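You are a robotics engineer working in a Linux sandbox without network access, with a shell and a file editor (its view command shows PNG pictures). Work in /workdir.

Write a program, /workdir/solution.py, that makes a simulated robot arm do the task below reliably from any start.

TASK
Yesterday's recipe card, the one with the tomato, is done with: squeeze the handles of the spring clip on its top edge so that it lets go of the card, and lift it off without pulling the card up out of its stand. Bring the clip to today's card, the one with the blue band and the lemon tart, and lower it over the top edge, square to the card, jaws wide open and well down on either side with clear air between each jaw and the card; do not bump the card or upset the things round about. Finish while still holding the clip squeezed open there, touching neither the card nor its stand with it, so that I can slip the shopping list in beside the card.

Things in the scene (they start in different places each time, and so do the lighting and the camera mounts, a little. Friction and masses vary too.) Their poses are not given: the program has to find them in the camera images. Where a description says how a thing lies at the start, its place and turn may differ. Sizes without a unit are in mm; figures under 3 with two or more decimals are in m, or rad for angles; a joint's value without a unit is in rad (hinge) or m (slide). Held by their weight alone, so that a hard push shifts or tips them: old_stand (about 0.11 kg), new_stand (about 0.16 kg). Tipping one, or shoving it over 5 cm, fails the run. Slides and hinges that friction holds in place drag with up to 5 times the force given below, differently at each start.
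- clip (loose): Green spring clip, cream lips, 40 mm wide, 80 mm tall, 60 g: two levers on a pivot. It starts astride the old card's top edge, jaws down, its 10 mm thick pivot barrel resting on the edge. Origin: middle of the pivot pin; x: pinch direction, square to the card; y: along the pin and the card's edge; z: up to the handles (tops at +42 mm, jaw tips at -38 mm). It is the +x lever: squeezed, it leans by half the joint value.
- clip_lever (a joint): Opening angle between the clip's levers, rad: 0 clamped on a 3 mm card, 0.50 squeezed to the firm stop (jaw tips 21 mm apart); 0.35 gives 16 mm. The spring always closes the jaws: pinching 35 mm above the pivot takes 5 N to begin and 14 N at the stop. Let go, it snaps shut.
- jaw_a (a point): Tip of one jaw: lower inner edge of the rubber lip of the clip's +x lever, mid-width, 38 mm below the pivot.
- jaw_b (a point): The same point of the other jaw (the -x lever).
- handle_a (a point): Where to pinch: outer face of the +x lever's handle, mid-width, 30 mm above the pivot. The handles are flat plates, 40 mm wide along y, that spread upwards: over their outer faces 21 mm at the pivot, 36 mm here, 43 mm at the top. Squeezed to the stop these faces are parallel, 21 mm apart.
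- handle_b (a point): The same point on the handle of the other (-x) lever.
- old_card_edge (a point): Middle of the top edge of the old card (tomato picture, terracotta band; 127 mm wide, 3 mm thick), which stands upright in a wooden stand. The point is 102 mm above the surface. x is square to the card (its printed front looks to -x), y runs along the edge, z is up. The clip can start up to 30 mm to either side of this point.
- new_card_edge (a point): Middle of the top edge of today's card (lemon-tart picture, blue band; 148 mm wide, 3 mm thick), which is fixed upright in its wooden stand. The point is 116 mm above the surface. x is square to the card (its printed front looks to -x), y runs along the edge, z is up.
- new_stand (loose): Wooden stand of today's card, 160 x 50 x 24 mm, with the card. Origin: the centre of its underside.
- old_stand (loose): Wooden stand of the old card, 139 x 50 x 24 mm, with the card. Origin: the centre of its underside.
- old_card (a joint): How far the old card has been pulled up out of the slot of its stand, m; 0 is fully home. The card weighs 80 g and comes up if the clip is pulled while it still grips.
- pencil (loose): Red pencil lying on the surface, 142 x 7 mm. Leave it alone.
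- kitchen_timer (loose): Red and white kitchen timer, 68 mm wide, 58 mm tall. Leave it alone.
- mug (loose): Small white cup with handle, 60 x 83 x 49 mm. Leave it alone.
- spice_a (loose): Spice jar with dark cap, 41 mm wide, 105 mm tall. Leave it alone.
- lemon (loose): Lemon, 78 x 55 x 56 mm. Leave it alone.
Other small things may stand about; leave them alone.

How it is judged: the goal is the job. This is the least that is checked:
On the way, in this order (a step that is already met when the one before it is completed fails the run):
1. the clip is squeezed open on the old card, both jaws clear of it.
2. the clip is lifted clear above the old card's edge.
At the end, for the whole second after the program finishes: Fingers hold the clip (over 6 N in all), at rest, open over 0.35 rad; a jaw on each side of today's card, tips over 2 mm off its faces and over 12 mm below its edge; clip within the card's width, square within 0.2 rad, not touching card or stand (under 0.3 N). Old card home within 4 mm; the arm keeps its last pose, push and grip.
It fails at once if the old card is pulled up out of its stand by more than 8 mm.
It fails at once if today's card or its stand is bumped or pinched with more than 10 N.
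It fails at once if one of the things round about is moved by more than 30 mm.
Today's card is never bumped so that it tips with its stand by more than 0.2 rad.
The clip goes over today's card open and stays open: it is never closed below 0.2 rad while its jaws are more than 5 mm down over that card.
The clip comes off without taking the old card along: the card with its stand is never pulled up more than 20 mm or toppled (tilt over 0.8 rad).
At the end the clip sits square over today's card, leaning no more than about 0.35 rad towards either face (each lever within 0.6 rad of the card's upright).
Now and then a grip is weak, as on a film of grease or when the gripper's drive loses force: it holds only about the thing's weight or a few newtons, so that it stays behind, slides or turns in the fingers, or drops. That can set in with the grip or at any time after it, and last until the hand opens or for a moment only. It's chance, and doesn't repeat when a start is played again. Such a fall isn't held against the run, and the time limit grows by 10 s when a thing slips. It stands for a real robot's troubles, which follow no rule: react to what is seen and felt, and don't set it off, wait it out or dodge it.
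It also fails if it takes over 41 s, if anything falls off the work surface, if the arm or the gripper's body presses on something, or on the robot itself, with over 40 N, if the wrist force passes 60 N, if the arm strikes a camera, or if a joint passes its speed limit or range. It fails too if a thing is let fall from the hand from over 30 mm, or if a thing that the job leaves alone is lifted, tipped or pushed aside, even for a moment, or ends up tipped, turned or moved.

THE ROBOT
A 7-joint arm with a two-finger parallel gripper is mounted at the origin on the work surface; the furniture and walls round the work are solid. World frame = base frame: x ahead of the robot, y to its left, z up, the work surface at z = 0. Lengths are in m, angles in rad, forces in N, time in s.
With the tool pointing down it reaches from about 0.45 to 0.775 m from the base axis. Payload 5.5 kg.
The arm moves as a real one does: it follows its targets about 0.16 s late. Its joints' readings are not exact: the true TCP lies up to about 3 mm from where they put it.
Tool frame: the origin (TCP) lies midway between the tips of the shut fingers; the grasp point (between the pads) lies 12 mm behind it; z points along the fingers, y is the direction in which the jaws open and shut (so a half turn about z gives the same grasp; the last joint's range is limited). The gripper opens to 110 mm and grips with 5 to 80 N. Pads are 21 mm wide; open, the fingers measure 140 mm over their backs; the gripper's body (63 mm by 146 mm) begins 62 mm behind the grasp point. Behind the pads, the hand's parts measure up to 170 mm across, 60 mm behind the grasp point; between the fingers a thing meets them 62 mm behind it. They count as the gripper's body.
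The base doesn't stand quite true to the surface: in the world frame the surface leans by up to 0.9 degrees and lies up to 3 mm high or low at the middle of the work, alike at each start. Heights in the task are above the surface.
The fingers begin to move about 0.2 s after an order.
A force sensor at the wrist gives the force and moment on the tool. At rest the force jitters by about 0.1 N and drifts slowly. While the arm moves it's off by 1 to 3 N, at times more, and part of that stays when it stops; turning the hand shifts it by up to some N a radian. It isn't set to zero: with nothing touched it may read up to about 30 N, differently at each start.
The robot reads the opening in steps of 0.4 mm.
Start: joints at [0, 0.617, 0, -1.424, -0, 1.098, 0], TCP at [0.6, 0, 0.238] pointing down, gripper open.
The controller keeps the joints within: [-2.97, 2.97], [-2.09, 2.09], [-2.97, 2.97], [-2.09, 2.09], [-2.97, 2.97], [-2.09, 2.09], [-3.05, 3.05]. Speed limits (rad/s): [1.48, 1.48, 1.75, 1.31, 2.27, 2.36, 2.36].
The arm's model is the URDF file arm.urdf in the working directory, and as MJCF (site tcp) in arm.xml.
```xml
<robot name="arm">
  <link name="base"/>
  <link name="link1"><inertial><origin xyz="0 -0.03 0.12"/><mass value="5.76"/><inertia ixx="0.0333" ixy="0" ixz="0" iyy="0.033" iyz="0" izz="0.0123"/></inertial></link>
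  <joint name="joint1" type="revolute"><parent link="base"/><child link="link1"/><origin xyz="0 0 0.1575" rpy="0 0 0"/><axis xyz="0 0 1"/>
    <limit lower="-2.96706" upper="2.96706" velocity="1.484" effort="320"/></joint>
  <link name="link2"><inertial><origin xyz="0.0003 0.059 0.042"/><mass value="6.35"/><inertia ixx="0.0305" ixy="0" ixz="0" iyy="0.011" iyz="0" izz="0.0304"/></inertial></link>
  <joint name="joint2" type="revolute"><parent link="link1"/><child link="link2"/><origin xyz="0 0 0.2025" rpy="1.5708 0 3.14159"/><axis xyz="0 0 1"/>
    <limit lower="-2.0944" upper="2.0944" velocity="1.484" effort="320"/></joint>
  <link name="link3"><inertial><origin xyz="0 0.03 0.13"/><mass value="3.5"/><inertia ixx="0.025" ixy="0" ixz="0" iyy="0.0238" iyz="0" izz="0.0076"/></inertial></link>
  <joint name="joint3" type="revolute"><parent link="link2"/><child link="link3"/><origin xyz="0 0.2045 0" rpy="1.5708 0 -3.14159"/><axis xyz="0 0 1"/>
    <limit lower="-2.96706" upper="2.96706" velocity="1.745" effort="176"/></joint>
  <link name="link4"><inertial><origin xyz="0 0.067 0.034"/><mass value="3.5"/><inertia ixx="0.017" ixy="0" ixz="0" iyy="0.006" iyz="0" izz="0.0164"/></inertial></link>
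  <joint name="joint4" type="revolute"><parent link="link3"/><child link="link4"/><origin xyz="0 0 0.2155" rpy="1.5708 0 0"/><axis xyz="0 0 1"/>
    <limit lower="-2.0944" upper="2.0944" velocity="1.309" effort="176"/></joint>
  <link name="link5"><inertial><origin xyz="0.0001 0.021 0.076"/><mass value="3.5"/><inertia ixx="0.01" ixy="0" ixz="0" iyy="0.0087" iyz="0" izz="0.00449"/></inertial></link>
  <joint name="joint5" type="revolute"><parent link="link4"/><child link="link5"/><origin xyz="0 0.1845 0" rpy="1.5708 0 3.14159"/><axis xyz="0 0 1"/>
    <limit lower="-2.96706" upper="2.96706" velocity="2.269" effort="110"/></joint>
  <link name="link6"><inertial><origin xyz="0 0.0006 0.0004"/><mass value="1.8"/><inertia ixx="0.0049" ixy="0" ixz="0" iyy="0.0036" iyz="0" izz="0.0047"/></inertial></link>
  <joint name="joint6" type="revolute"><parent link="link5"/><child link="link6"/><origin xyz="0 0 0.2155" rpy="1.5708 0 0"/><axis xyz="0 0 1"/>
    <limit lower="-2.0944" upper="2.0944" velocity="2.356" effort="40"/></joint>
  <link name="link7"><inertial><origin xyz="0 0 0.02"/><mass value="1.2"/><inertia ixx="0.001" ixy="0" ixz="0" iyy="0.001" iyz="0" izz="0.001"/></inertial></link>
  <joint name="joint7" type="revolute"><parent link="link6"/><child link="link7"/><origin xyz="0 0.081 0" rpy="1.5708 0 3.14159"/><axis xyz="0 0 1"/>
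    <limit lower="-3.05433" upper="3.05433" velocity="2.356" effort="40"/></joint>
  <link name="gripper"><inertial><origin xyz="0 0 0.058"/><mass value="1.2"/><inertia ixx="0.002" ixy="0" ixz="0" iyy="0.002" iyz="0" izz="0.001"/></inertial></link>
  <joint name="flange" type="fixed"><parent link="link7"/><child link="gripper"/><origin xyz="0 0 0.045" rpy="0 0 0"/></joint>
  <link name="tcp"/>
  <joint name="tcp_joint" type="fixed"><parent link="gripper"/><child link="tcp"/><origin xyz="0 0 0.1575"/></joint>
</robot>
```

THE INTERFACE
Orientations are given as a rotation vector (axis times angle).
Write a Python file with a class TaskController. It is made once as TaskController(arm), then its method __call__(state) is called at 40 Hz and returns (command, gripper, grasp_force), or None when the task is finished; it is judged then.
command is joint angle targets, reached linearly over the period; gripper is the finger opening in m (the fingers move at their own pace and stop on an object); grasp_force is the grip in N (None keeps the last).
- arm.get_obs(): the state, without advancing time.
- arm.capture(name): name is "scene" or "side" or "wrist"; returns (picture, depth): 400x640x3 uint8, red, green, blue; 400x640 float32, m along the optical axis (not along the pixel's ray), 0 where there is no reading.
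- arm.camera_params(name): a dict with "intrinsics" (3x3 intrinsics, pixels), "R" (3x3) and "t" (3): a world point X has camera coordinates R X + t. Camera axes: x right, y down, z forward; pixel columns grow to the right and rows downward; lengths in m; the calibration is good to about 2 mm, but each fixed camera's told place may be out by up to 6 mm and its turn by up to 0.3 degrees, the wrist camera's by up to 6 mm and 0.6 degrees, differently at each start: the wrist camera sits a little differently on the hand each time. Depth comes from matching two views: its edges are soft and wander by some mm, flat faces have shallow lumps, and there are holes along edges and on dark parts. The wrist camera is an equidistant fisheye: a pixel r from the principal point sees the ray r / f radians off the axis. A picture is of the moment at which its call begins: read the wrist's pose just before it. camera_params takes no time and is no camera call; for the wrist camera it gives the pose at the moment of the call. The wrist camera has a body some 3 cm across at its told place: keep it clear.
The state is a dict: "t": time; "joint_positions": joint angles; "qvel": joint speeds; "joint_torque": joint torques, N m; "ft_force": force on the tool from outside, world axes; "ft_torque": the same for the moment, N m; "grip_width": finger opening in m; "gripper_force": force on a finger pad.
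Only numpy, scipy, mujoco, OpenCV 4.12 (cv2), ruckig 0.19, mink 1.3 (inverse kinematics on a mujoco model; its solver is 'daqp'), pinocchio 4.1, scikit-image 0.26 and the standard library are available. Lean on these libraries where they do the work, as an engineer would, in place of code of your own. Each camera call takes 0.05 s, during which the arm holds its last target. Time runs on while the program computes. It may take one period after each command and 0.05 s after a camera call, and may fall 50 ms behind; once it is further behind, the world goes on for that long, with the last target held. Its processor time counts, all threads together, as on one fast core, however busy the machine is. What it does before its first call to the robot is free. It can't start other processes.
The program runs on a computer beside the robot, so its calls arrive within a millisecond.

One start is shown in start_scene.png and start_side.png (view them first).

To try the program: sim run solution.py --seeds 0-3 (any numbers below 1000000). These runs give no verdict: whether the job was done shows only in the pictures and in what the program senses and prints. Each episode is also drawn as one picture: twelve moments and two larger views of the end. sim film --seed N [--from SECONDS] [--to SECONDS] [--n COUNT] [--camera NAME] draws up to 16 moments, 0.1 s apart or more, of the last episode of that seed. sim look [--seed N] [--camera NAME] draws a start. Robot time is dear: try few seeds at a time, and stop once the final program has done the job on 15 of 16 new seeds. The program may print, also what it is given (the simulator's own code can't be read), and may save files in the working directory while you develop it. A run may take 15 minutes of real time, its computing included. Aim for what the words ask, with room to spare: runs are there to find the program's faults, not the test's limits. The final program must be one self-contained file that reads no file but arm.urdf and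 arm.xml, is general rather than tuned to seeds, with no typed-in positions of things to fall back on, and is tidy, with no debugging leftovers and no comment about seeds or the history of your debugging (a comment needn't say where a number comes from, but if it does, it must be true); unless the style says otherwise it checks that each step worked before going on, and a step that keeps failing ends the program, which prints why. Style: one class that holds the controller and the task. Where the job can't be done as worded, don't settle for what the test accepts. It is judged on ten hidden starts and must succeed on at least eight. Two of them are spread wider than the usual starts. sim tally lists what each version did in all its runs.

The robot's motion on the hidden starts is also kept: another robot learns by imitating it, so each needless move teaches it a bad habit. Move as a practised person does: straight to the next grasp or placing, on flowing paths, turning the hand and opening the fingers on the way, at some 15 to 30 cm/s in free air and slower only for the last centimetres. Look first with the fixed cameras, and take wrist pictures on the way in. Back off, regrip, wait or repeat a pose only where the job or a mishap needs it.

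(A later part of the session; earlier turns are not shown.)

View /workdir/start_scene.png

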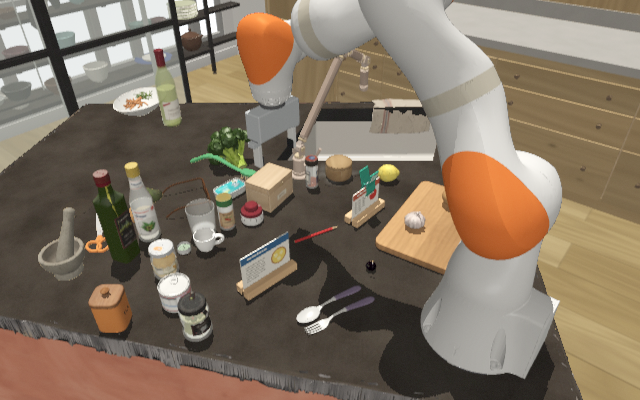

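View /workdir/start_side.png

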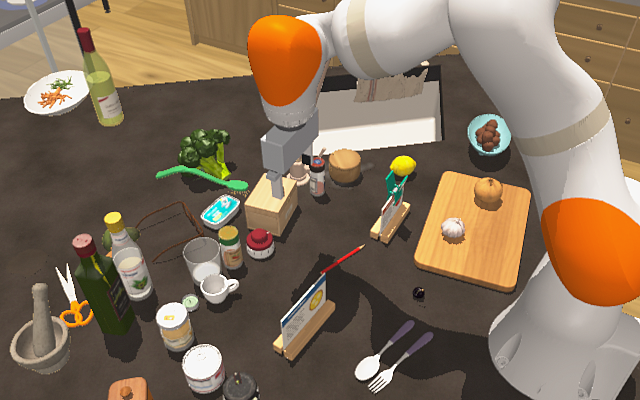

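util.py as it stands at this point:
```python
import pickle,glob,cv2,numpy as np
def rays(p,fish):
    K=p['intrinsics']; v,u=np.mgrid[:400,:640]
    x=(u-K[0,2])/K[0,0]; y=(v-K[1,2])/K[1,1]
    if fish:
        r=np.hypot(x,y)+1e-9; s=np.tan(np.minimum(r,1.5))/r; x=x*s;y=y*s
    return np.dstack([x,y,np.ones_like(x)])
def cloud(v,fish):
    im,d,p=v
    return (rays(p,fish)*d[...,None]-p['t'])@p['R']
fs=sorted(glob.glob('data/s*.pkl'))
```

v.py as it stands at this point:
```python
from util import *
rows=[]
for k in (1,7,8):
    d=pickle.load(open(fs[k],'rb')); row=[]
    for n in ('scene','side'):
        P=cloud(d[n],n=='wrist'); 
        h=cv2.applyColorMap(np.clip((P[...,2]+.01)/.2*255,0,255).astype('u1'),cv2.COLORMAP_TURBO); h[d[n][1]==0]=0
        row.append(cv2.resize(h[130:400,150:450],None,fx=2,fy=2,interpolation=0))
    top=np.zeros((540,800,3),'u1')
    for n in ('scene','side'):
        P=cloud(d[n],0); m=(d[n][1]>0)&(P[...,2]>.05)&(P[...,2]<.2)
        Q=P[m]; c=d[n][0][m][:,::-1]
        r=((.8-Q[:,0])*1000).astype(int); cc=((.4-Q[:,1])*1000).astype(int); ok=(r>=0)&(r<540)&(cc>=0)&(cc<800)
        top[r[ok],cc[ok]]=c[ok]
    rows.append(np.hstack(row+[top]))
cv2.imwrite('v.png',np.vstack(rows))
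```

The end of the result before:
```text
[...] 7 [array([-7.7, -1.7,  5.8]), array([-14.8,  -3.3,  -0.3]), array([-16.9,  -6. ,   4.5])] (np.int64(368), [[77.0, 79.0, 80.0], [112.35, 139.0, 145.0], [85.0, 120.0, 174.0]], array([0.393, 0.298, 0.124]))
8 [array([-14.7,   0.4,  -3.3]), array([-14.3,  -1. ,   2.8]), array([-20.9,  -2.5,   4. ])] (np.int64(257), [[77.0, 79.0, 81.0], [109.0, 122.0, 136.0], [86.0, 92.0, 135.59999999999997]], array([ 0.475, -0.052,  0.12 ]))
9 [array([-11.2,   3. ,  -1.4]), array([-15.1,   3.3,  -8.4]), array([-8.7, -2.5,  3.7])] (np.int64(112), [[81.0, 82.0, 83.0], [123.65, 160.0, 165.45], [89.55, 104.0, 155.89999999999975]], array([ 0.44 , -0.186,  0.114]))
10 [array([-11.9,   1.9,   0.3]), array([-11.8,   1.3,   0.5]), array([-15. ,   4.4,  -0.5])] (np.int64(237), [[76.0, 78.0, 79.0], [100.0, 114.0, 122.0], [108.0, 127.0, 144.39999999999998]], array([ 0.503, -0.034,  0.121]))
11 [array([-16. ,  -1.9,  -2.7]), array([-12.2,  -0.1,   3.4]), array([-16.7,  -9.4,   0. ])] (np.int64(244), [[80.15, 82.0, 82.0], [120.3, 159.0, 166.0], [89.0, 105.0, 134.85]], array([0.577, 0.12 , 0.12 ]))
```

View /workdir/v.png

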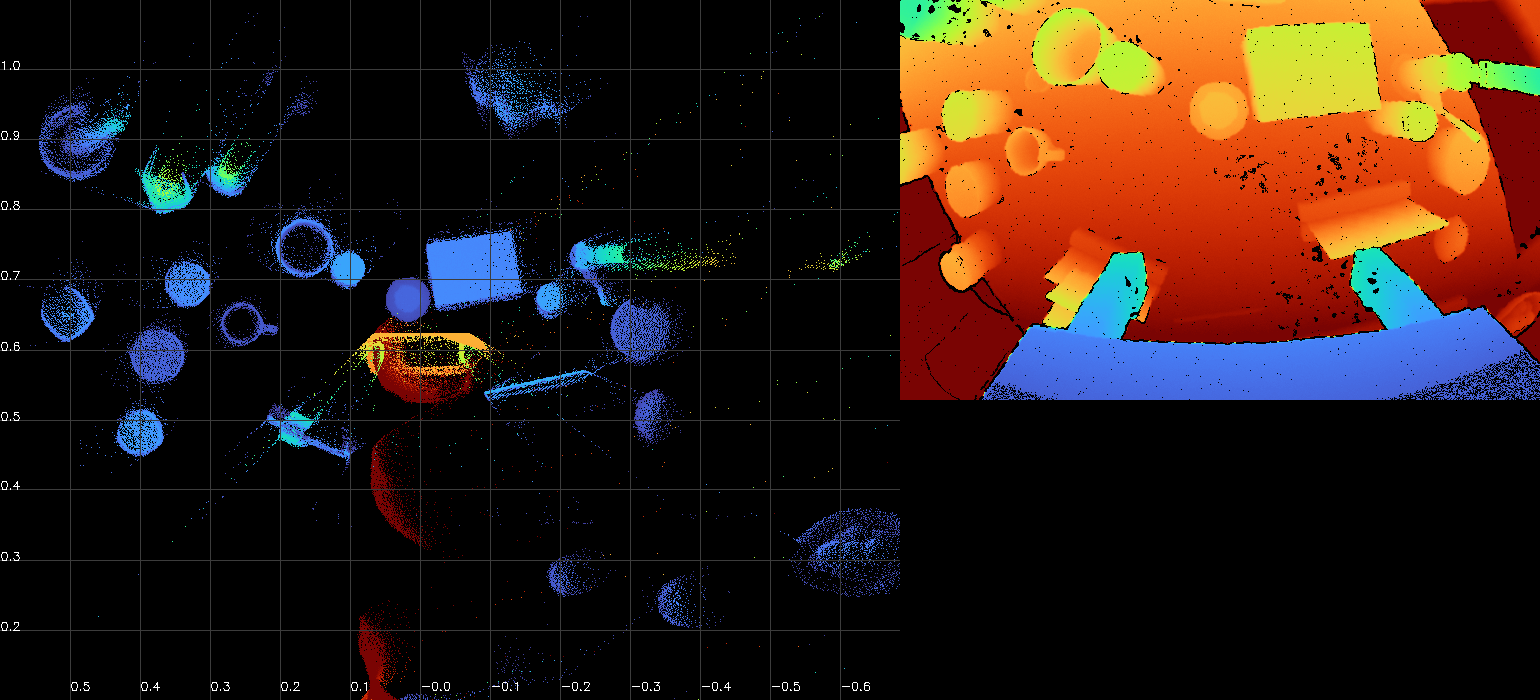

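```bash
cd /workdir; cat > c.py <<'E'
from util import *
import time
CELL=.004; X0,Y0=.2,-.56; NX,NY=150,280
def layer(Q):
    g=np.zeros((NX,NY),'f4'); i=((Q[:,:2]-(X0,Y0))/CELL+.5).astype(int)
    ok=(i>=0).all(1)&(i<(NX,NY)).all(1); g[i[ok,0],i[ok,1]]=1
    return cv2.morphologyEx(g,cv2.MORPH_CLOSE,np.ones((2,2)),anchor=(0,0)) if 0 else g
def search(stand,card,W,L,allowed):
    a,b=np.mgrid[-26:27,-26:27]*CELL; best=(-9,)
    for yaw in np.radians(np.arange(-90,90,5)):
        x=abs(a*np.cos(yaw)+b*np.sin(yaw)); y=abs(-a*np.sin(yaw)+b*np.cos(yaw))
        i=(x<.025)&(y<L/2); o=(x<.045)&(y<L/2+.02)&~i
        s=cv2.filter2D(stand,-1,(i/i.sum()-o/o.sum()).astype('f4'))
        i=(x<.005)&(y<W/2); o=(x<.04)&(y<W/2+.02)&~((x<.012)&(y<W/2+.004))
        c=cv2.filter2D(card,-1,(i/i.sum()-o/o.sum()).astype('f4'))
        t=np.where(allowed,s+.5*c,-9); k=np.unravel_index(t.argmax(),t.shape)
        if t[k]>best[0]: best=(t[k],s[k],c[k],X0+k[0]*CELL,Y0+k[1]*CELL,yaw)
    return np.array(best)
ims=[]
for k in range(12):
    d=pickle.load(open(fs[k],'rb')); t0=time.process_time()
    S=[];C=[];G=[]
    for n in ('scene','side'):
        P=cloud(d[n],n=='wrist'); hsv=cv2.cvtColor(d[n][0],cv2.COLOR_RGB2HSV)
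        m=(d[n][1]>0)&(P[...,0]>.3)&(P[...,0]<.75)&(abs(P[...,1])<.4)&(abs(P[...,2])<.02)
        Q=P[m][::7]; A=np.c_[Q[:,0],Q[:,1],np.ones(len(Q))]; w=np.ones(len(Q),bool)
        for t in (.01,.005,.003,.003):
            c=np.linalg.lstsq(A[w],Q[w,2],rcond=None)[0]; w=abs(A@c-Q[:,2])<t
        h=P[...,2]-P[...,:2]@c[:2]-c[2]; h[d[n][1]==0]=-1
        H,Sa,V=cv2.split(hsv)
        g=(H>70)&(H<92)&(Sa>70)
        G.append(P[g&(h>.085)&(h<.16)]); S.append(P[(h>.012)&(h<.032)&(H>8)&(H<28)&(Sa>40)&(V>60)]); C.append(P[(h>.045)&(h<.125)&~g])
    G,S,C=map(np.vstack,(G,S,C)); sl,cl,gl=layer(S),layer(C),layer(G)
    gb=cv2.blur(gl,(11,11)); kk=np.unravel_index(gb.argmax(),gb.shape); clip=np.array([X0,Y0])+np.array(kk)*CELL
    xx,yy=np.mgrid[:NX,:NY]*CELL; dist=np.hypot(xx+X0-clip[0],yy+Y0-clip[1])
    o=search(sl,cl,.127,.139,dist<.055); nw=search(sl,cl,.148,.16,dist>.1)
    o2=search(sl,cl,.148,.16,(dist>.1)&(np.hypot(xx+X0-nw[3],yy+Y0-nw[4])>.1))
    print(k,clip.round(3),gb.max().round(2),o.round(3),nw.round(3),o2.round(2),round(time.process_time()-t0,2))
    im=cv2.resize((np.dstack([cl,gl,sl])*200).astype('u1'),None,fx=2.4,fy=2.4,interpolation=0)
    for r,L in((o,.139),(nw,.16)):
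        u=np.array([np.cos(r[5]),np.sin(r[5])]);v=np.array([-u[1],u[0]])
        pts=np.array([(r[3:5]+a*.025*u+b*L/2*v-(X0,Y0))/CELL*2.4+1.2 for a,b in((1,1),(1,-1),(-1,-1),(-1,1))])[:,::-1]
        cv2.polylines(im,[pts.astype(int)],1,(255,255,255))
    ims.append(im[::-1,::-1])
cv2.imwrite('v.png',np.vstack([np.hstack(ims[i:i+3]) for i in range(0,12,3)]))
E
python c.py
```

View /workdir/v.png

```text
0 [0.484 0.176] 0.83 [ 0.951  0.544  0.814  0.472  0.164 -0.436] [ 0.87   0.502  0.737  0.544 -0.16   0.175] [ 0.55  0.58 -0.05  0.32 -0.16  0.17] 0.7
1 [ 0.488 -0.164] 0.68 [ 0.834  0.632  0.403  0.488 -0.176  0.349] [ 0.881  0.469  0.825  0.504  0.256 -0.087] [ 0.52  0.56 -0.07  0.32 -0.16  0.17] 0.65
2 [0.592 0.204] 0.83 [0.954 0.545 0.818 0.58  0.216 0.175] [ 0.966  0.581  0.771  0.44  -0.228  0.175] [ 0.51  0.22  0.58  0.69 -0.09  0.09] 0.64
3 [ 0.472 -0.168] 0.68 [ 0.773  0.537  0.473  0.476 -0.188  0.436] [ 0.937  0.553  0.768  0.472  0.232 -0.262] [ 0.55  0.25  0.6   0.68 -0.09  0.26] 0.65
4 [ 0.508 -0.22 ] 0.77 [ 0.889  0.483  0.812  0.5   -0.208 -0.087] [ 0.893  0.454  0.879  0.44   0.212 -0.262] [ 0.56  0.59 -0.06  0.32 -0.16  0.17] 0.64
5 [0.464 0.252] 0.93 [ 0.904  0.528  0.752  0.452  0.236 -0.262] [ 0.881  0.47   0.823  0.516 -0.052 -0.262] [ 0.52  0.56 -0.08  0.32 -0.16  0.17] 0.66
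6 [ 0.52 -0.18] 0.69 [ 0.854  0.591  0.527  0.52  -0.192  0.349] [ 0.848  0.479  0.738  0.432  0.22  -0.349] [ 0.55  0.57 -0.05  0.33 -0.16  0.17] 0.67
7 [0.388 0.288] 0.91 [1.074 0.624 0.902 0.376 0.308 0.175] [ 0.909  0.496  0.825  0.54  -0.104 -0.087] [ 0.56  0.21  0.71  0.68 -0.09  0.09] 0.65
8 [ 0.48  -0.056] 0.83 [ 0.916  0.532  0.769  0.476 -0.04  -0.262] [0.924 0.489 0.871 0.568 0.096 0.262] [ 0.55  0.59 -0.07  0.32 -0.16  0.17] 0.66
9 [ 0.436 -0.196] 0.65 [ 0.86   0.522  0.676  0.428 -0.184  0.175] [0.946 0.52  0.853 0.564 0.216 0.349] [ 0.54  0.58 -0.08  0.32 -0.16  0.17] 0.65
10 [ 0.508 -0.036] 0.78 [ 0.934  0.522  0.823  0.508 -0.004 -0.262] [0.97  0.52  0.901 0.484 0.244 0.349] [ 0.55  0.58 -0.07  0.32 -0.16  0.17] 0.66
11 [0.58  0.116] 0.88 [0.935 0.572 0.725 0.568 0.124 0.   ] [ 0.937  0.559  0.757  0.48  -0.256 -0.349] [ 0.54  0.56 -0.06  0.33 -0.16  0.17] 0.66
```

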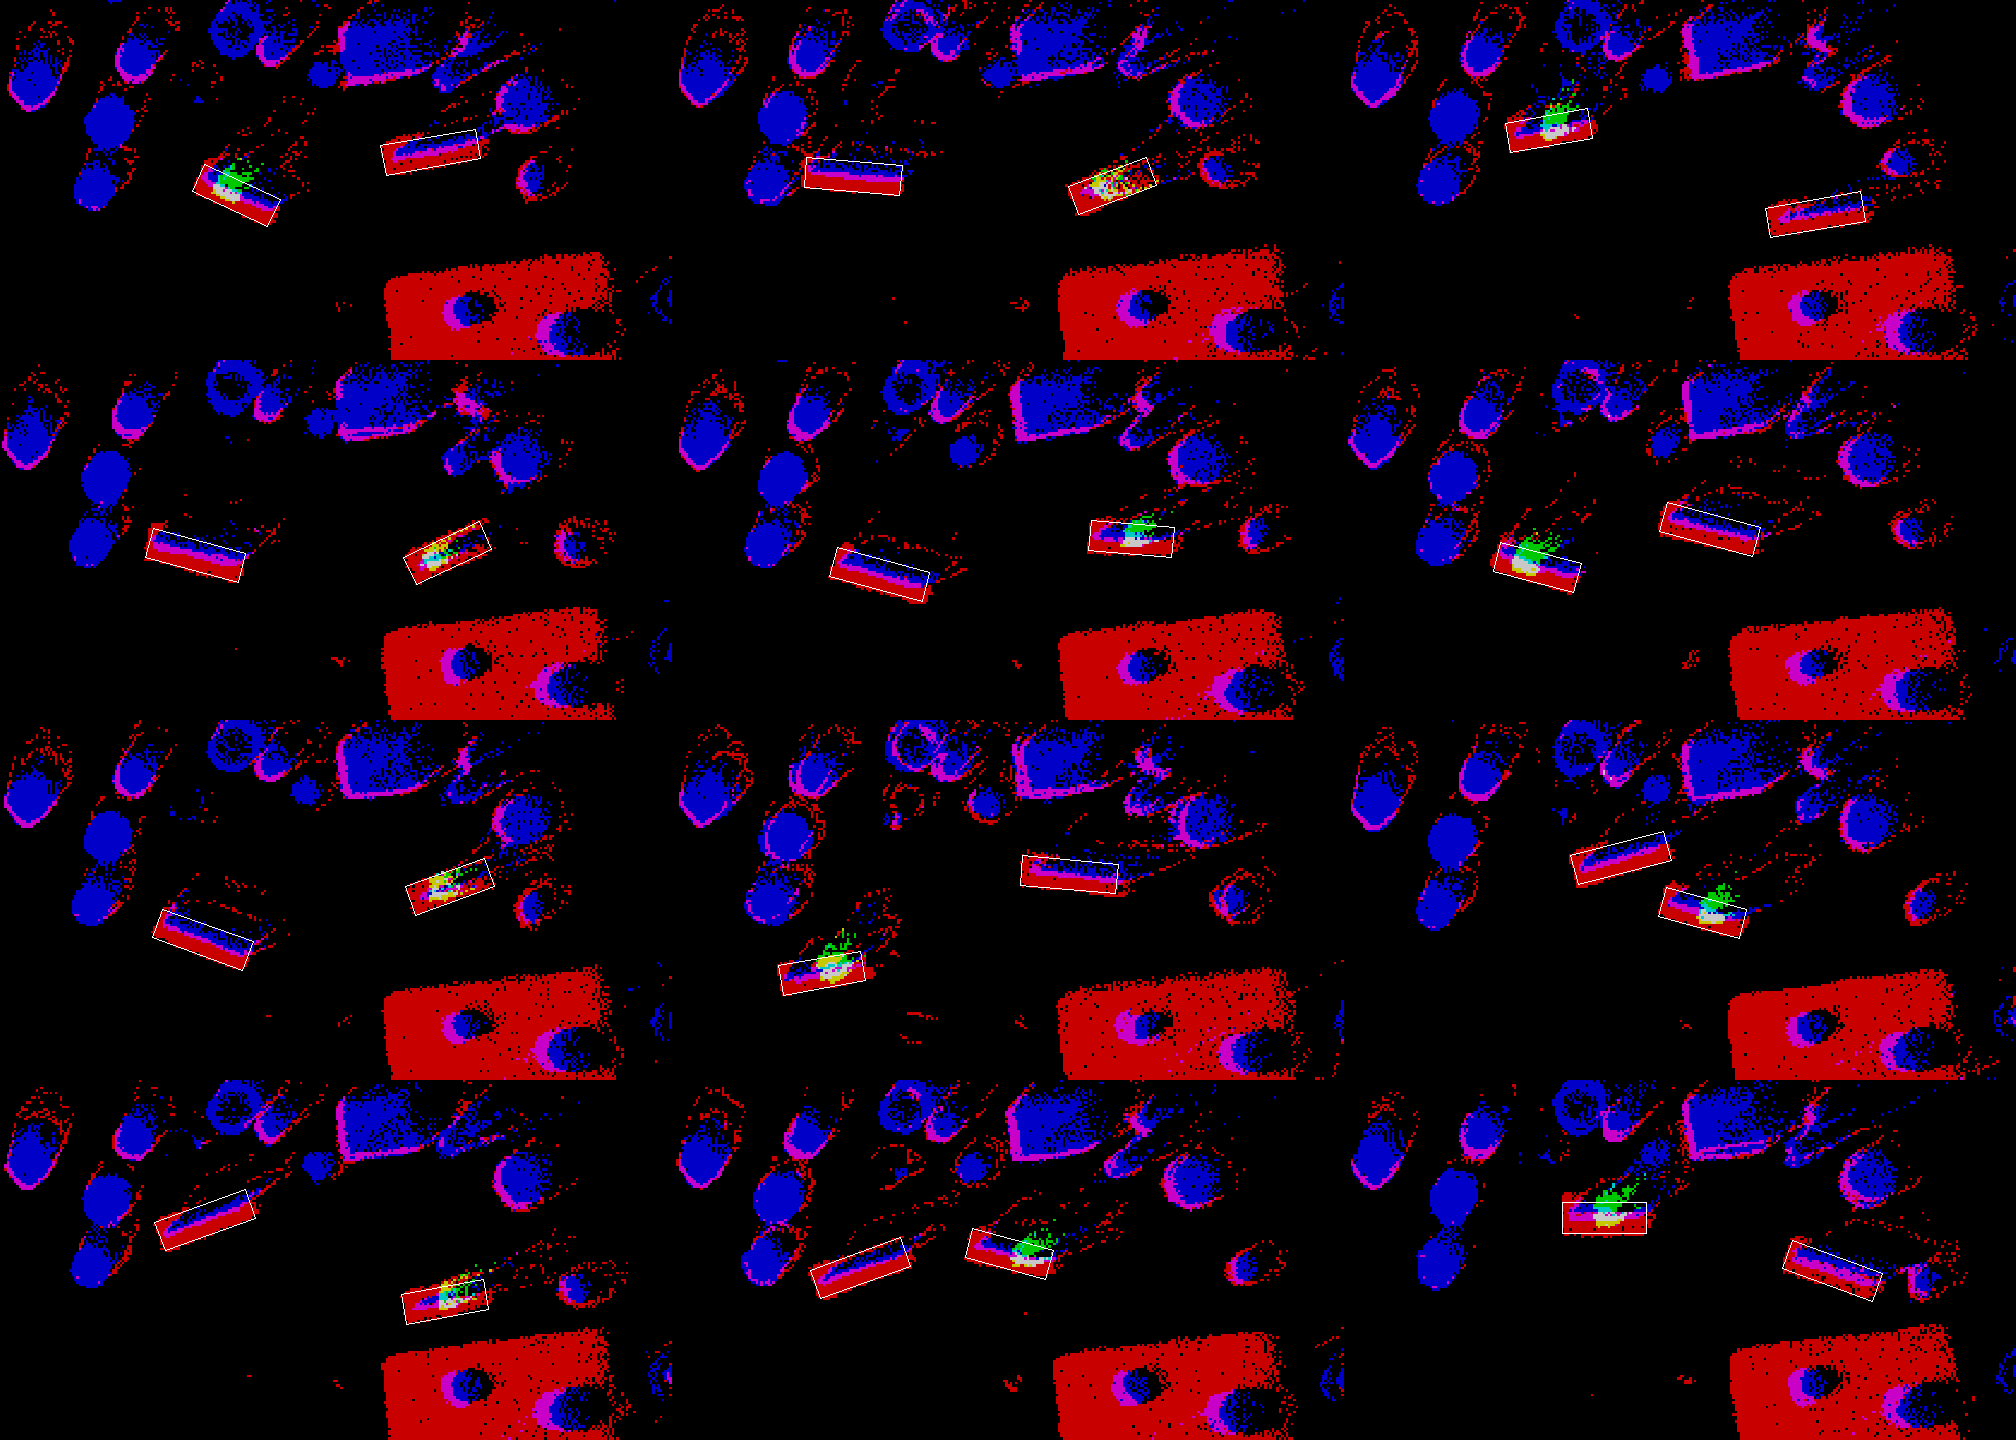

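```bash
cd /workdir; cat > hover.py <<'E'
import numpy as np, cv2, mujoco, mink, pickle, time
from ruckig import Ruckig, InputParameter, OutputParameter, Synchronization
from scipy.spatial.transform import Rotation
DT=.025
CELL=.004; X0,Y0=.2,-.56; NX,NY=150,280
def rays(p,fish):
    K=p['intrinsics']; v,u=np.mgrid[:400,:640]
    x=(u-K[0,2])/K[0,0]; y=(v-K[1,2])/K[1,1]
    return np.dstack([x,y,np.ones_like(x)])
def layer(Q):
    g=np.zeros((NX,NY),'f4'); i=((Q[:,:2]-(X0,Y0))/CELL+.5).astype(int)
    ok=(i>=0).all(1)&(i<(NX,NY)).all(1); g[i[ok,0],i[ok,1]]=1
    return g
def search(stand,card,W,L,allowed):
    a,b=np.mgrid[-26:27,-26:27]*CELL; best=(-9,)
    for yaw in np.radians(np.arange(-45,45,5)):
        x=abs(a*np.cos(yaw)+b*np.sin(yaw)); y=abs(-a*np.sin(yaw)+b*np.cos(yaw))
        i=(x<.025)&(y<L/2); o=(x<.045)&(y<L/2+.02)&~i
        s=cv2.filter2D(stand,-1,(i/i.sum()-o/o.sum()).astype('f4'))
        i=(x<.005)&(y<W/2); o=(x<.04)&(y<W/2+.02)&~((x<.012)&(y<W/2+.004))
        c=cv2.filter2D(card,-1,(i/i.sum()-o/o.sum()).astype('f4'))
        t=np.where(allowed,s+.5*c,-9); k=np.unravel_index(t.argmax(),t.shape)
        if t[k]>best[0]: best=(t[k],X0+k[0]*CELL,Y0+k[1]*CELL,yaw)
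    return np.array(best[1:])
class TaskController:
    def __init__(s,arm):
        s.arm=arm; s.model=mujoco.MjModel.from_xml_path('arm.xml'); s.cfg=mink.Configuration(s.model)
        s.task=mink.FrameTask('tcp','site',1.,1.); s.post=mink.PostureTask(s.model,np.array([0,0,.1,0,0,0,0.]))
        s.post.set_target(np.zeros(7)); s.g=s.run(); s.w=.11; s.f=30; s.log=[]; s.pics=[]
    def __call__(s,st):
        s.st=st; s.log.append(st)
        try: next(s.g)
        except StopIteration:
            pickle.dump((s.log,s.pics,s.info),open(f'data/h{time.time():.3f}.pkl','wb')); return None
        return s.cfg.q,s.w,s.f
    def ik(s,p):
        R=Rotation.from_euler('z',p[3]).as_matrix()@np.diag([-1.,1,-1])
        s.task.set_target(mink.SE3.from_rotation_and_translation(mink.SO3.from_matrix(R),np.array(p[:3])))
        for _ in range(2): s.cfg.integrate_inplace(mink.solve_ik(s.cfg,[s.task,s.post],DT,'daqp',1e-8),DT)
    def snap(s,tag):
        st=s.arm.get_obs(); p=s.arm.camera_params('wrist'); s.pics.append((tag,st,s.arm.capture('wrist')+(p,)))
    def go(s,p,v=.2,at=()):
        r=Ruckig(4,DT); i=InputParameter(4); o=OutputParameter(4); i.current_position=list(s.p); i.target_position=list(p)
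        i.max_velocity=[v,v,v,1.3]; i.max_acceleration=[.6]*3+[3]; i.max_jerk=[4]*3+[20]; i.synchronization=Synchronization.Phase
        at=list(at)
        while True:
            r.update(i,o); o.pass_to_input(i); s.p=np.array(o.new_position); s.ik(s.p); yield
            if at and o.time>at[0]*o.trajectory.duration: s.snap(at.pop(0))
            if o.time>=o.trajectory.duration: break
    def wait(s,n):
        for _ in range(n): yield
    def run(s):
        s.cfg.update(s.st['joint_positions']); T=s.cfg.get_transform_frame_to_world('tcp','site').as_matrix(); print(T.round(3))
        s.p=np.r_[T[:3,3],0]; S=[];C=[];G=[]; s.snap('start')
        for n in ('scene','side'):
            p=s.arm.camera_params(n); im,d=s.arm.capture(n); P=(rays(p,0)*d[...,None]-p['t'])@p['R']; hsv=cv2.cvtColor(im,cv2.COLOR_RGB2HSV)
            m=(d>0)&(P[...,0]>.3)&(P[...,0]<.75)&(abs(P[...,1])<.4)&(abs(P[...,2])<.02)
            Q=P[m][::7]; A=np.c_[Q[:,0],Q[:,1],np.ones(len(Q))]; w=np.ones(len(Q),bool)
            for t in (.01,.005,.003,.003):
                c=np.linalg.lstsq(A[w],Q[w,2],rcond=None)[0]; w=abs(A@c-Q[:,2])<t
            h=P[...,2]-P[...,:2]@c[:2]-c[2]; h[d==0]=-1
            H,Sa,V=cv2.split(hsv); g=(H>70)&(H<92)&(Sa>70)
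            G.append(P[g&(h>.085)&(h<.16)]); S.append(P[(h>.012)&(h<.032)&(H>8)&(H<28)&(Sa>40)&(V>60)]); C.append(P[(h>.045)&(h<.125)&~g])
        G,S,C=map(np.vstack,(G,S,C)); sl,cl,gl=layer(S),layer(C),layer(G)
        gb=cv2.blur(gl,(11,11)); kk=np.unravel_index(gb.argmax(),gb.shape); clip=np.array([X0,Y0])+np.array(kk)*CELL
        xx,yy=np.mgrid[:NX,:NY]*CELL; dist=np.hypot(xx+X0-clip[0],yy+Y0-clip[1])
        o=search(sl,cl,.127,.139,dist<.055); nw=search(sl,cl,.148,.16,dist>.1)
        v=np.array([-np.sin(o[2]),np.cos(o[2])]); clip=o[:2]+v*((clip-o[:2])@v)
        s.info=(o,nw,clip); print(s.info)
        side=-np.sign(o[2])*np.pi/2 if o[2] else np.pi/2
        s.w=.075
        yield from s.go([*clip,.185,o[2]+side],at=(.6,.85)); yield from s.wait(16); s.snap('hover')
        yield from s.go([*clip,.15,o[2]+side]); yield from s.wait(16); s.snap('low')
        yield from s.go([*clip,.185,o[2]+side])
        yield from s.go([*nw[:2],.185,nw[2]+side],at=(.7,)); yield from s.wait(16); s.snap('new')
E
sim run hover.py --seeds 0-2
cat > v.py <<'E'
from util import *
rows=[]
for f in sorted(glob.glob('data/h*.pkl'))[:2]:
    log,pics,info=pickle.load(open(f,'rb'))
    sel=[pics[i][2] for i in (2,3,6)]
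    rows.append(np.hstack([p[0][...,::-1] for p in sel]))
    r=[]
    for v in sel:
        P=cloud(v,1); h=cv2.applyColorMap(np.clip((P[...,2]+.01)/.22*255,0,255).astype('u1'),cv2.COLORMAP_TURBO); h[v[1]==0]=0; r.append(h)
    rows.append(np.hstack(r))
cv2.imwrite('v.png',np.vstack(rows))
E
python v.py
```

View /workdir/v.png

```text
seed 0: ran (8.17 s, 0.17 s of it while the program computed)
  peaks (forces smoothed over 0.04 s; joint_speed as a share of its limit): {'wrist_N': 1.91, 'joint_speed': 0.4}
  printed:
    [[-1.     0.     0.002  0.6  ]
     [ 0.     1.     0.     0.   ]
     [-0.002  0.    -1.     0.238]
     [ 0.     0.     0.     1.   ]]
    (array([ 0.472     ,  0.164     , -0.43633231]), array([ 0.548     , -0.164     ,  0.17453293]), array([0.47945397, 0.17998508]))
seed 1: ran (8.65 s, 0.17 s of it while the program computed)
  peaks (forces smoothed over 0.04 s; joint_speed as a share of its limit): {'wrist_N': 1.93, 'joint_speed': 0.4}
  printed:
    [[-1.    -0.     0.002  0.6  ]
     [-0.     1.     0.     0.   ]
     [-0.002  0.    -1.     0.238]
     [ 0.     0.     0.     1.   ]]
    (array([ 0.488     , -0.176     ,  0.34906585]), array([ 0.504     ,  0.26      , -0.08726646]), array([ 0.48542885, -0.16893582]))
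seed 2: ran (8.49 s, 0.19 s of it while the program computed)
  peaks (forces smoothed over 0.04 s; joint_speed as a share of its limit): {'wrist_N': 2.18, 'joint_speed': 0.38}
  printed:
    [[-1.    -0.     0.002  0.6  ]
     [-0.     1.     0.     0.   ]
     [-0.002  0.    -1.     0.238]
     [ 0.     0.     0.     1.   ]]
    (array([ 0.48      , -0.188     ,  0.43633231]), array([ 0.472     ,  0.236     , -0.26179939]), array([ 0.47244279, -0.17179352]))
seed 0 drawn, picture: /workdir/pics/film_15_0.png
seed 1 drawn, picture: /workdir/pics/film_15_1.png
seed 2 drawn, picture: /workdir/pics/film_15_2.png
3 run
```

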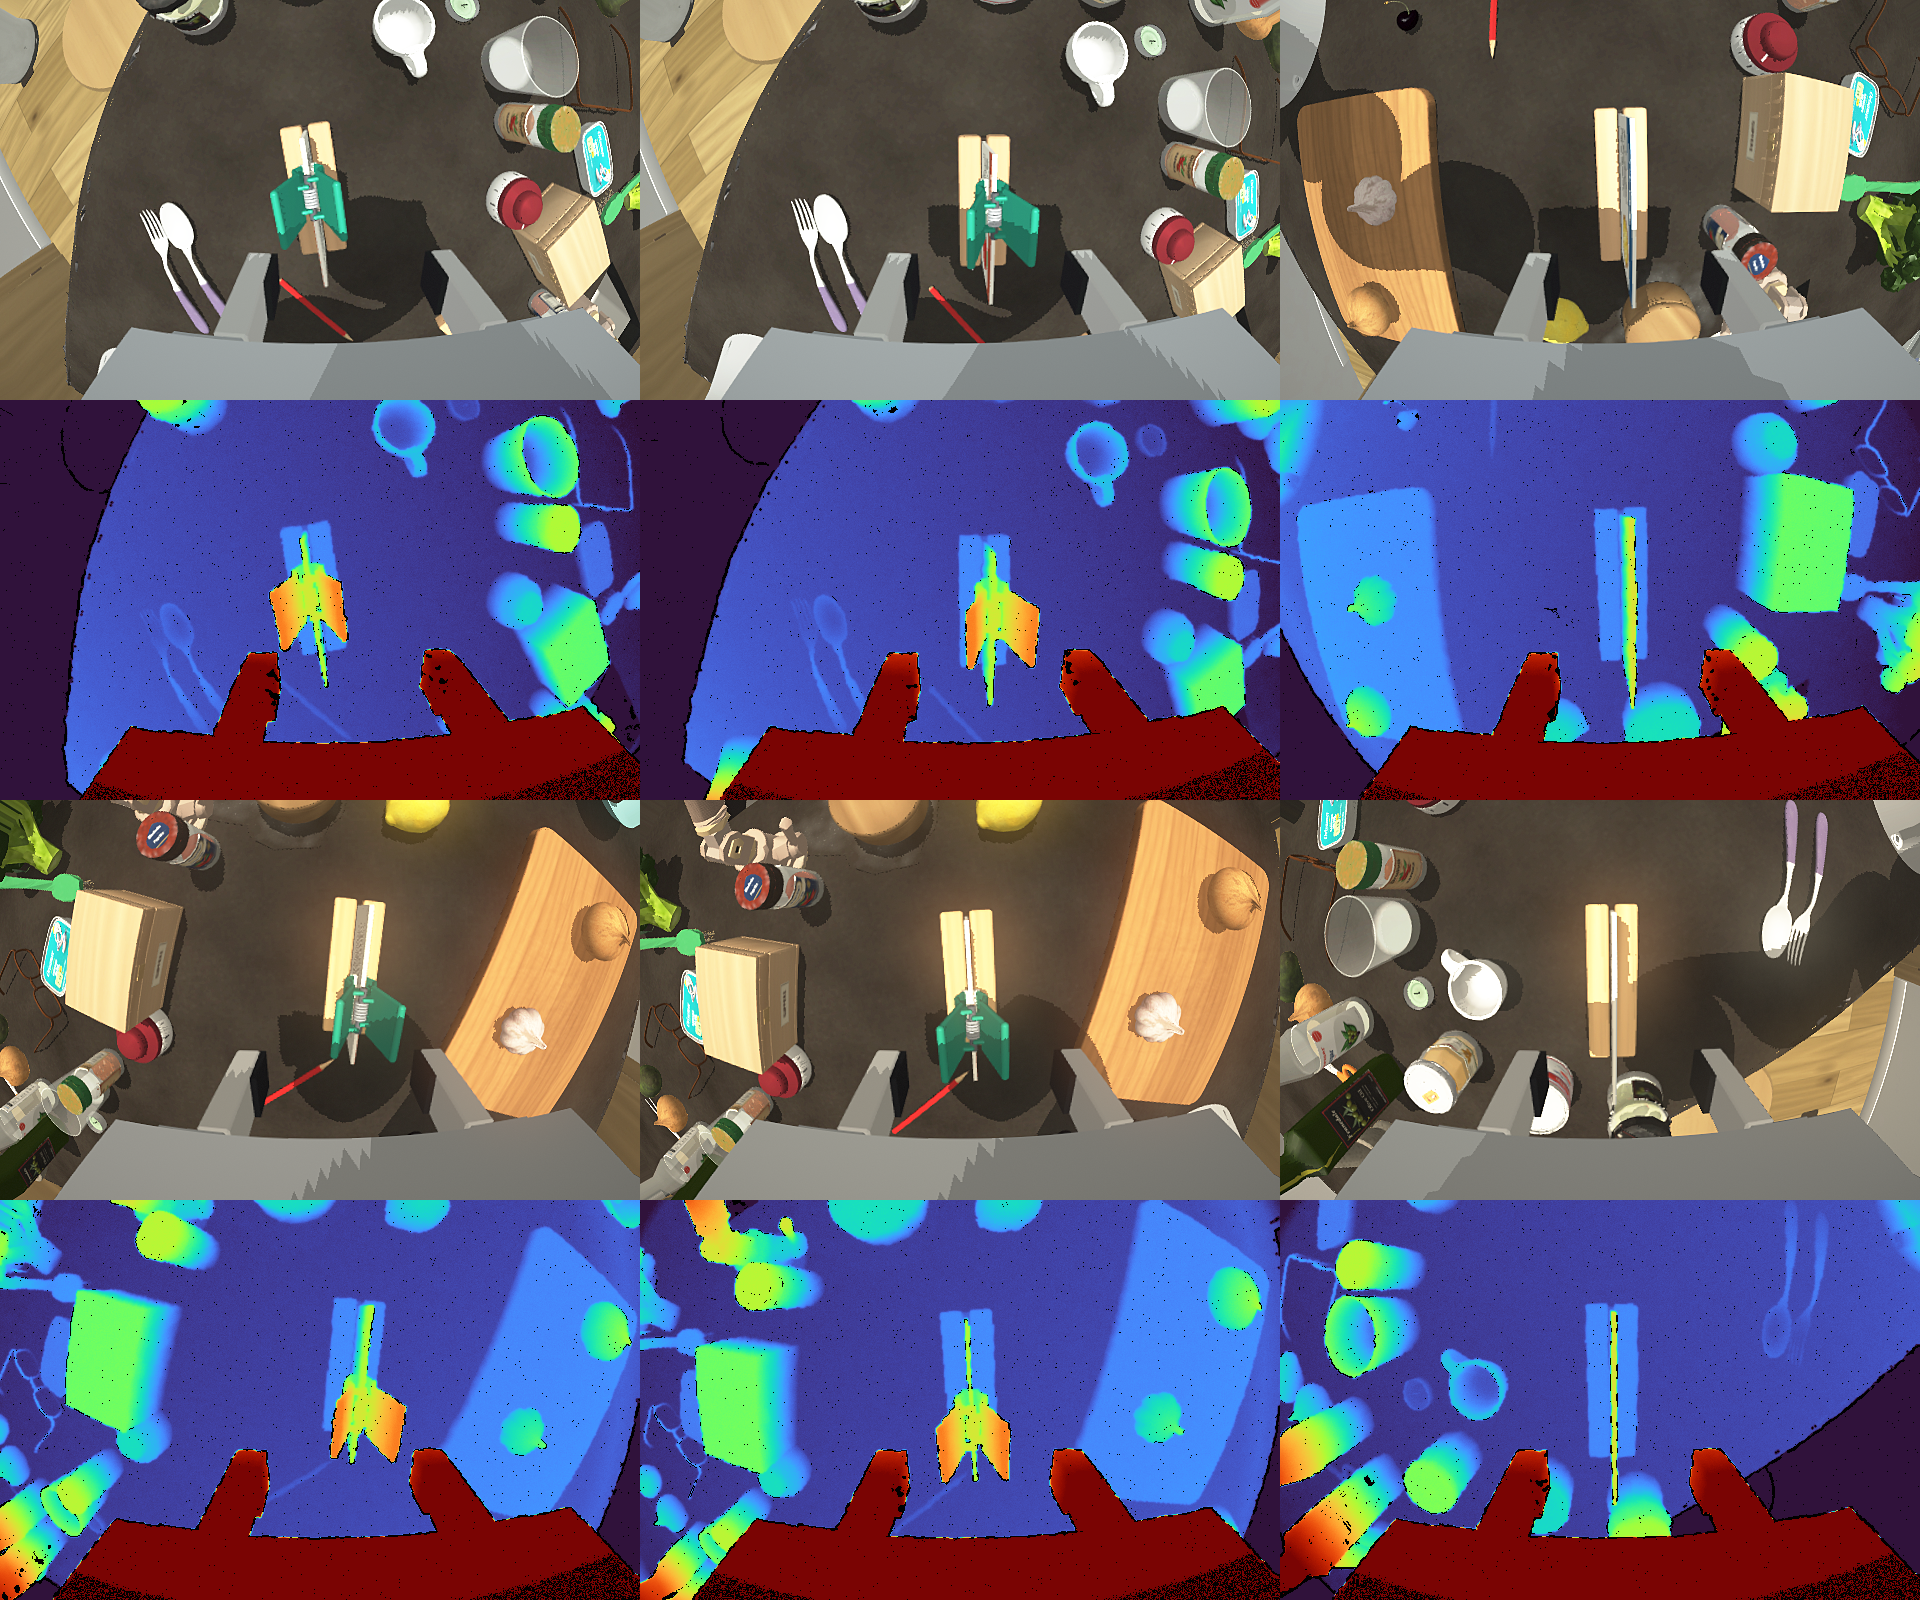

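```bash
cd /workdir; cat >> util.py <<'E'
import mujoco
M=mujoco.MjModel.from_xml_path('arm.xml'); D=mujoco.MjData(M)
def fk(q):
    D.qpos[:]=q; mujoco.mj_kinematics(M,D); return D.site_xpos[0].copy(),D.site_xmat[0].reshape(3,3).copy()
def plot(Q,c,ax,lim,sc=5000):
    W=int((lim[1]-lim[0])*sc);H=int((lim[3]-lim[2])*sc); im=np.full((H,W,3),(70,30,30),'u1')
    for x in np.arange(np.ceil(lim[0]*100),lim[1]*100): u=int((x/100-lim[0])*sc); cv2.line(im,(u,0),(u,H),(110,70,70)); cv2.putText(im,str(int(x*10)),(u,10),0,.35,(0,255,255))
    for x in np.arange(np.ceil(lim[2]*100),lim[3]*100): u=int((x/100-lim[2])*sc); cv2.line(im,(0,u),(W,u),(110,70,70)); cv2.putText(im,str(int(x*10)),(0,u),0,.35,(0,255,255))
    u=((Q[:,ax[0]]-lim[0])*sc).astype(int);v=((Q[:,ax[1]]-lim[2])*sc).astype(int); ok=(u>=0)&(u<W)&(v>=0)&(v<H); im[v[ok],u[ok]]=c[ok]
    return im
E
cat > v.py <<'E'
from util import *
rows=[]
for k in (0,1,2):
    d=pickle.load(open(fs[k],'rb')); p,R=fk(d['st']['joint_positions']); v=d['wrist']
    P=(cloud(v,1)-p)@R; m=(v[1]>0)&(P[...,2]<.02); Q=P[m]; c=np.clip(v[0][m][:,::-1]*1.+60,0,255)
    if k==0: print(((-v[2]['R'].T@v[2]['t'])-p)@R, v[2]['R']@R)
    rows.append(np.hstack([plot(Q,c,(1,2),(-.09,.09,-.09,.02)),plot(Q,c,(0,2),(-.05,.03,-.09,.02)),cv2.resize(v[0][230:340,160:300,::-1],None,fx=5,fy=5,interpolation=0)[:549+1]][:2]+[cv2.resize(v[0][230:340,160:300,::-1],(700,549 if int(.11*5000)==549 else 550),interpolation=0)]))
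cv2.imwrite('v.png',np.vstack(rows))
E
python v.py
```

View /workdir/v.png

```text
[-0.07801116  0.01308001 -0.13788676] [[-1.23187301e-03 -9.99999240e-01 -4.46986224e-05]
 [ 9.53379025e-01 -1.16095392e-03 -3.01773237e-01]
 [ 3.01772956e-01 -4.14361036e-04  9.53379731e-01]]
```

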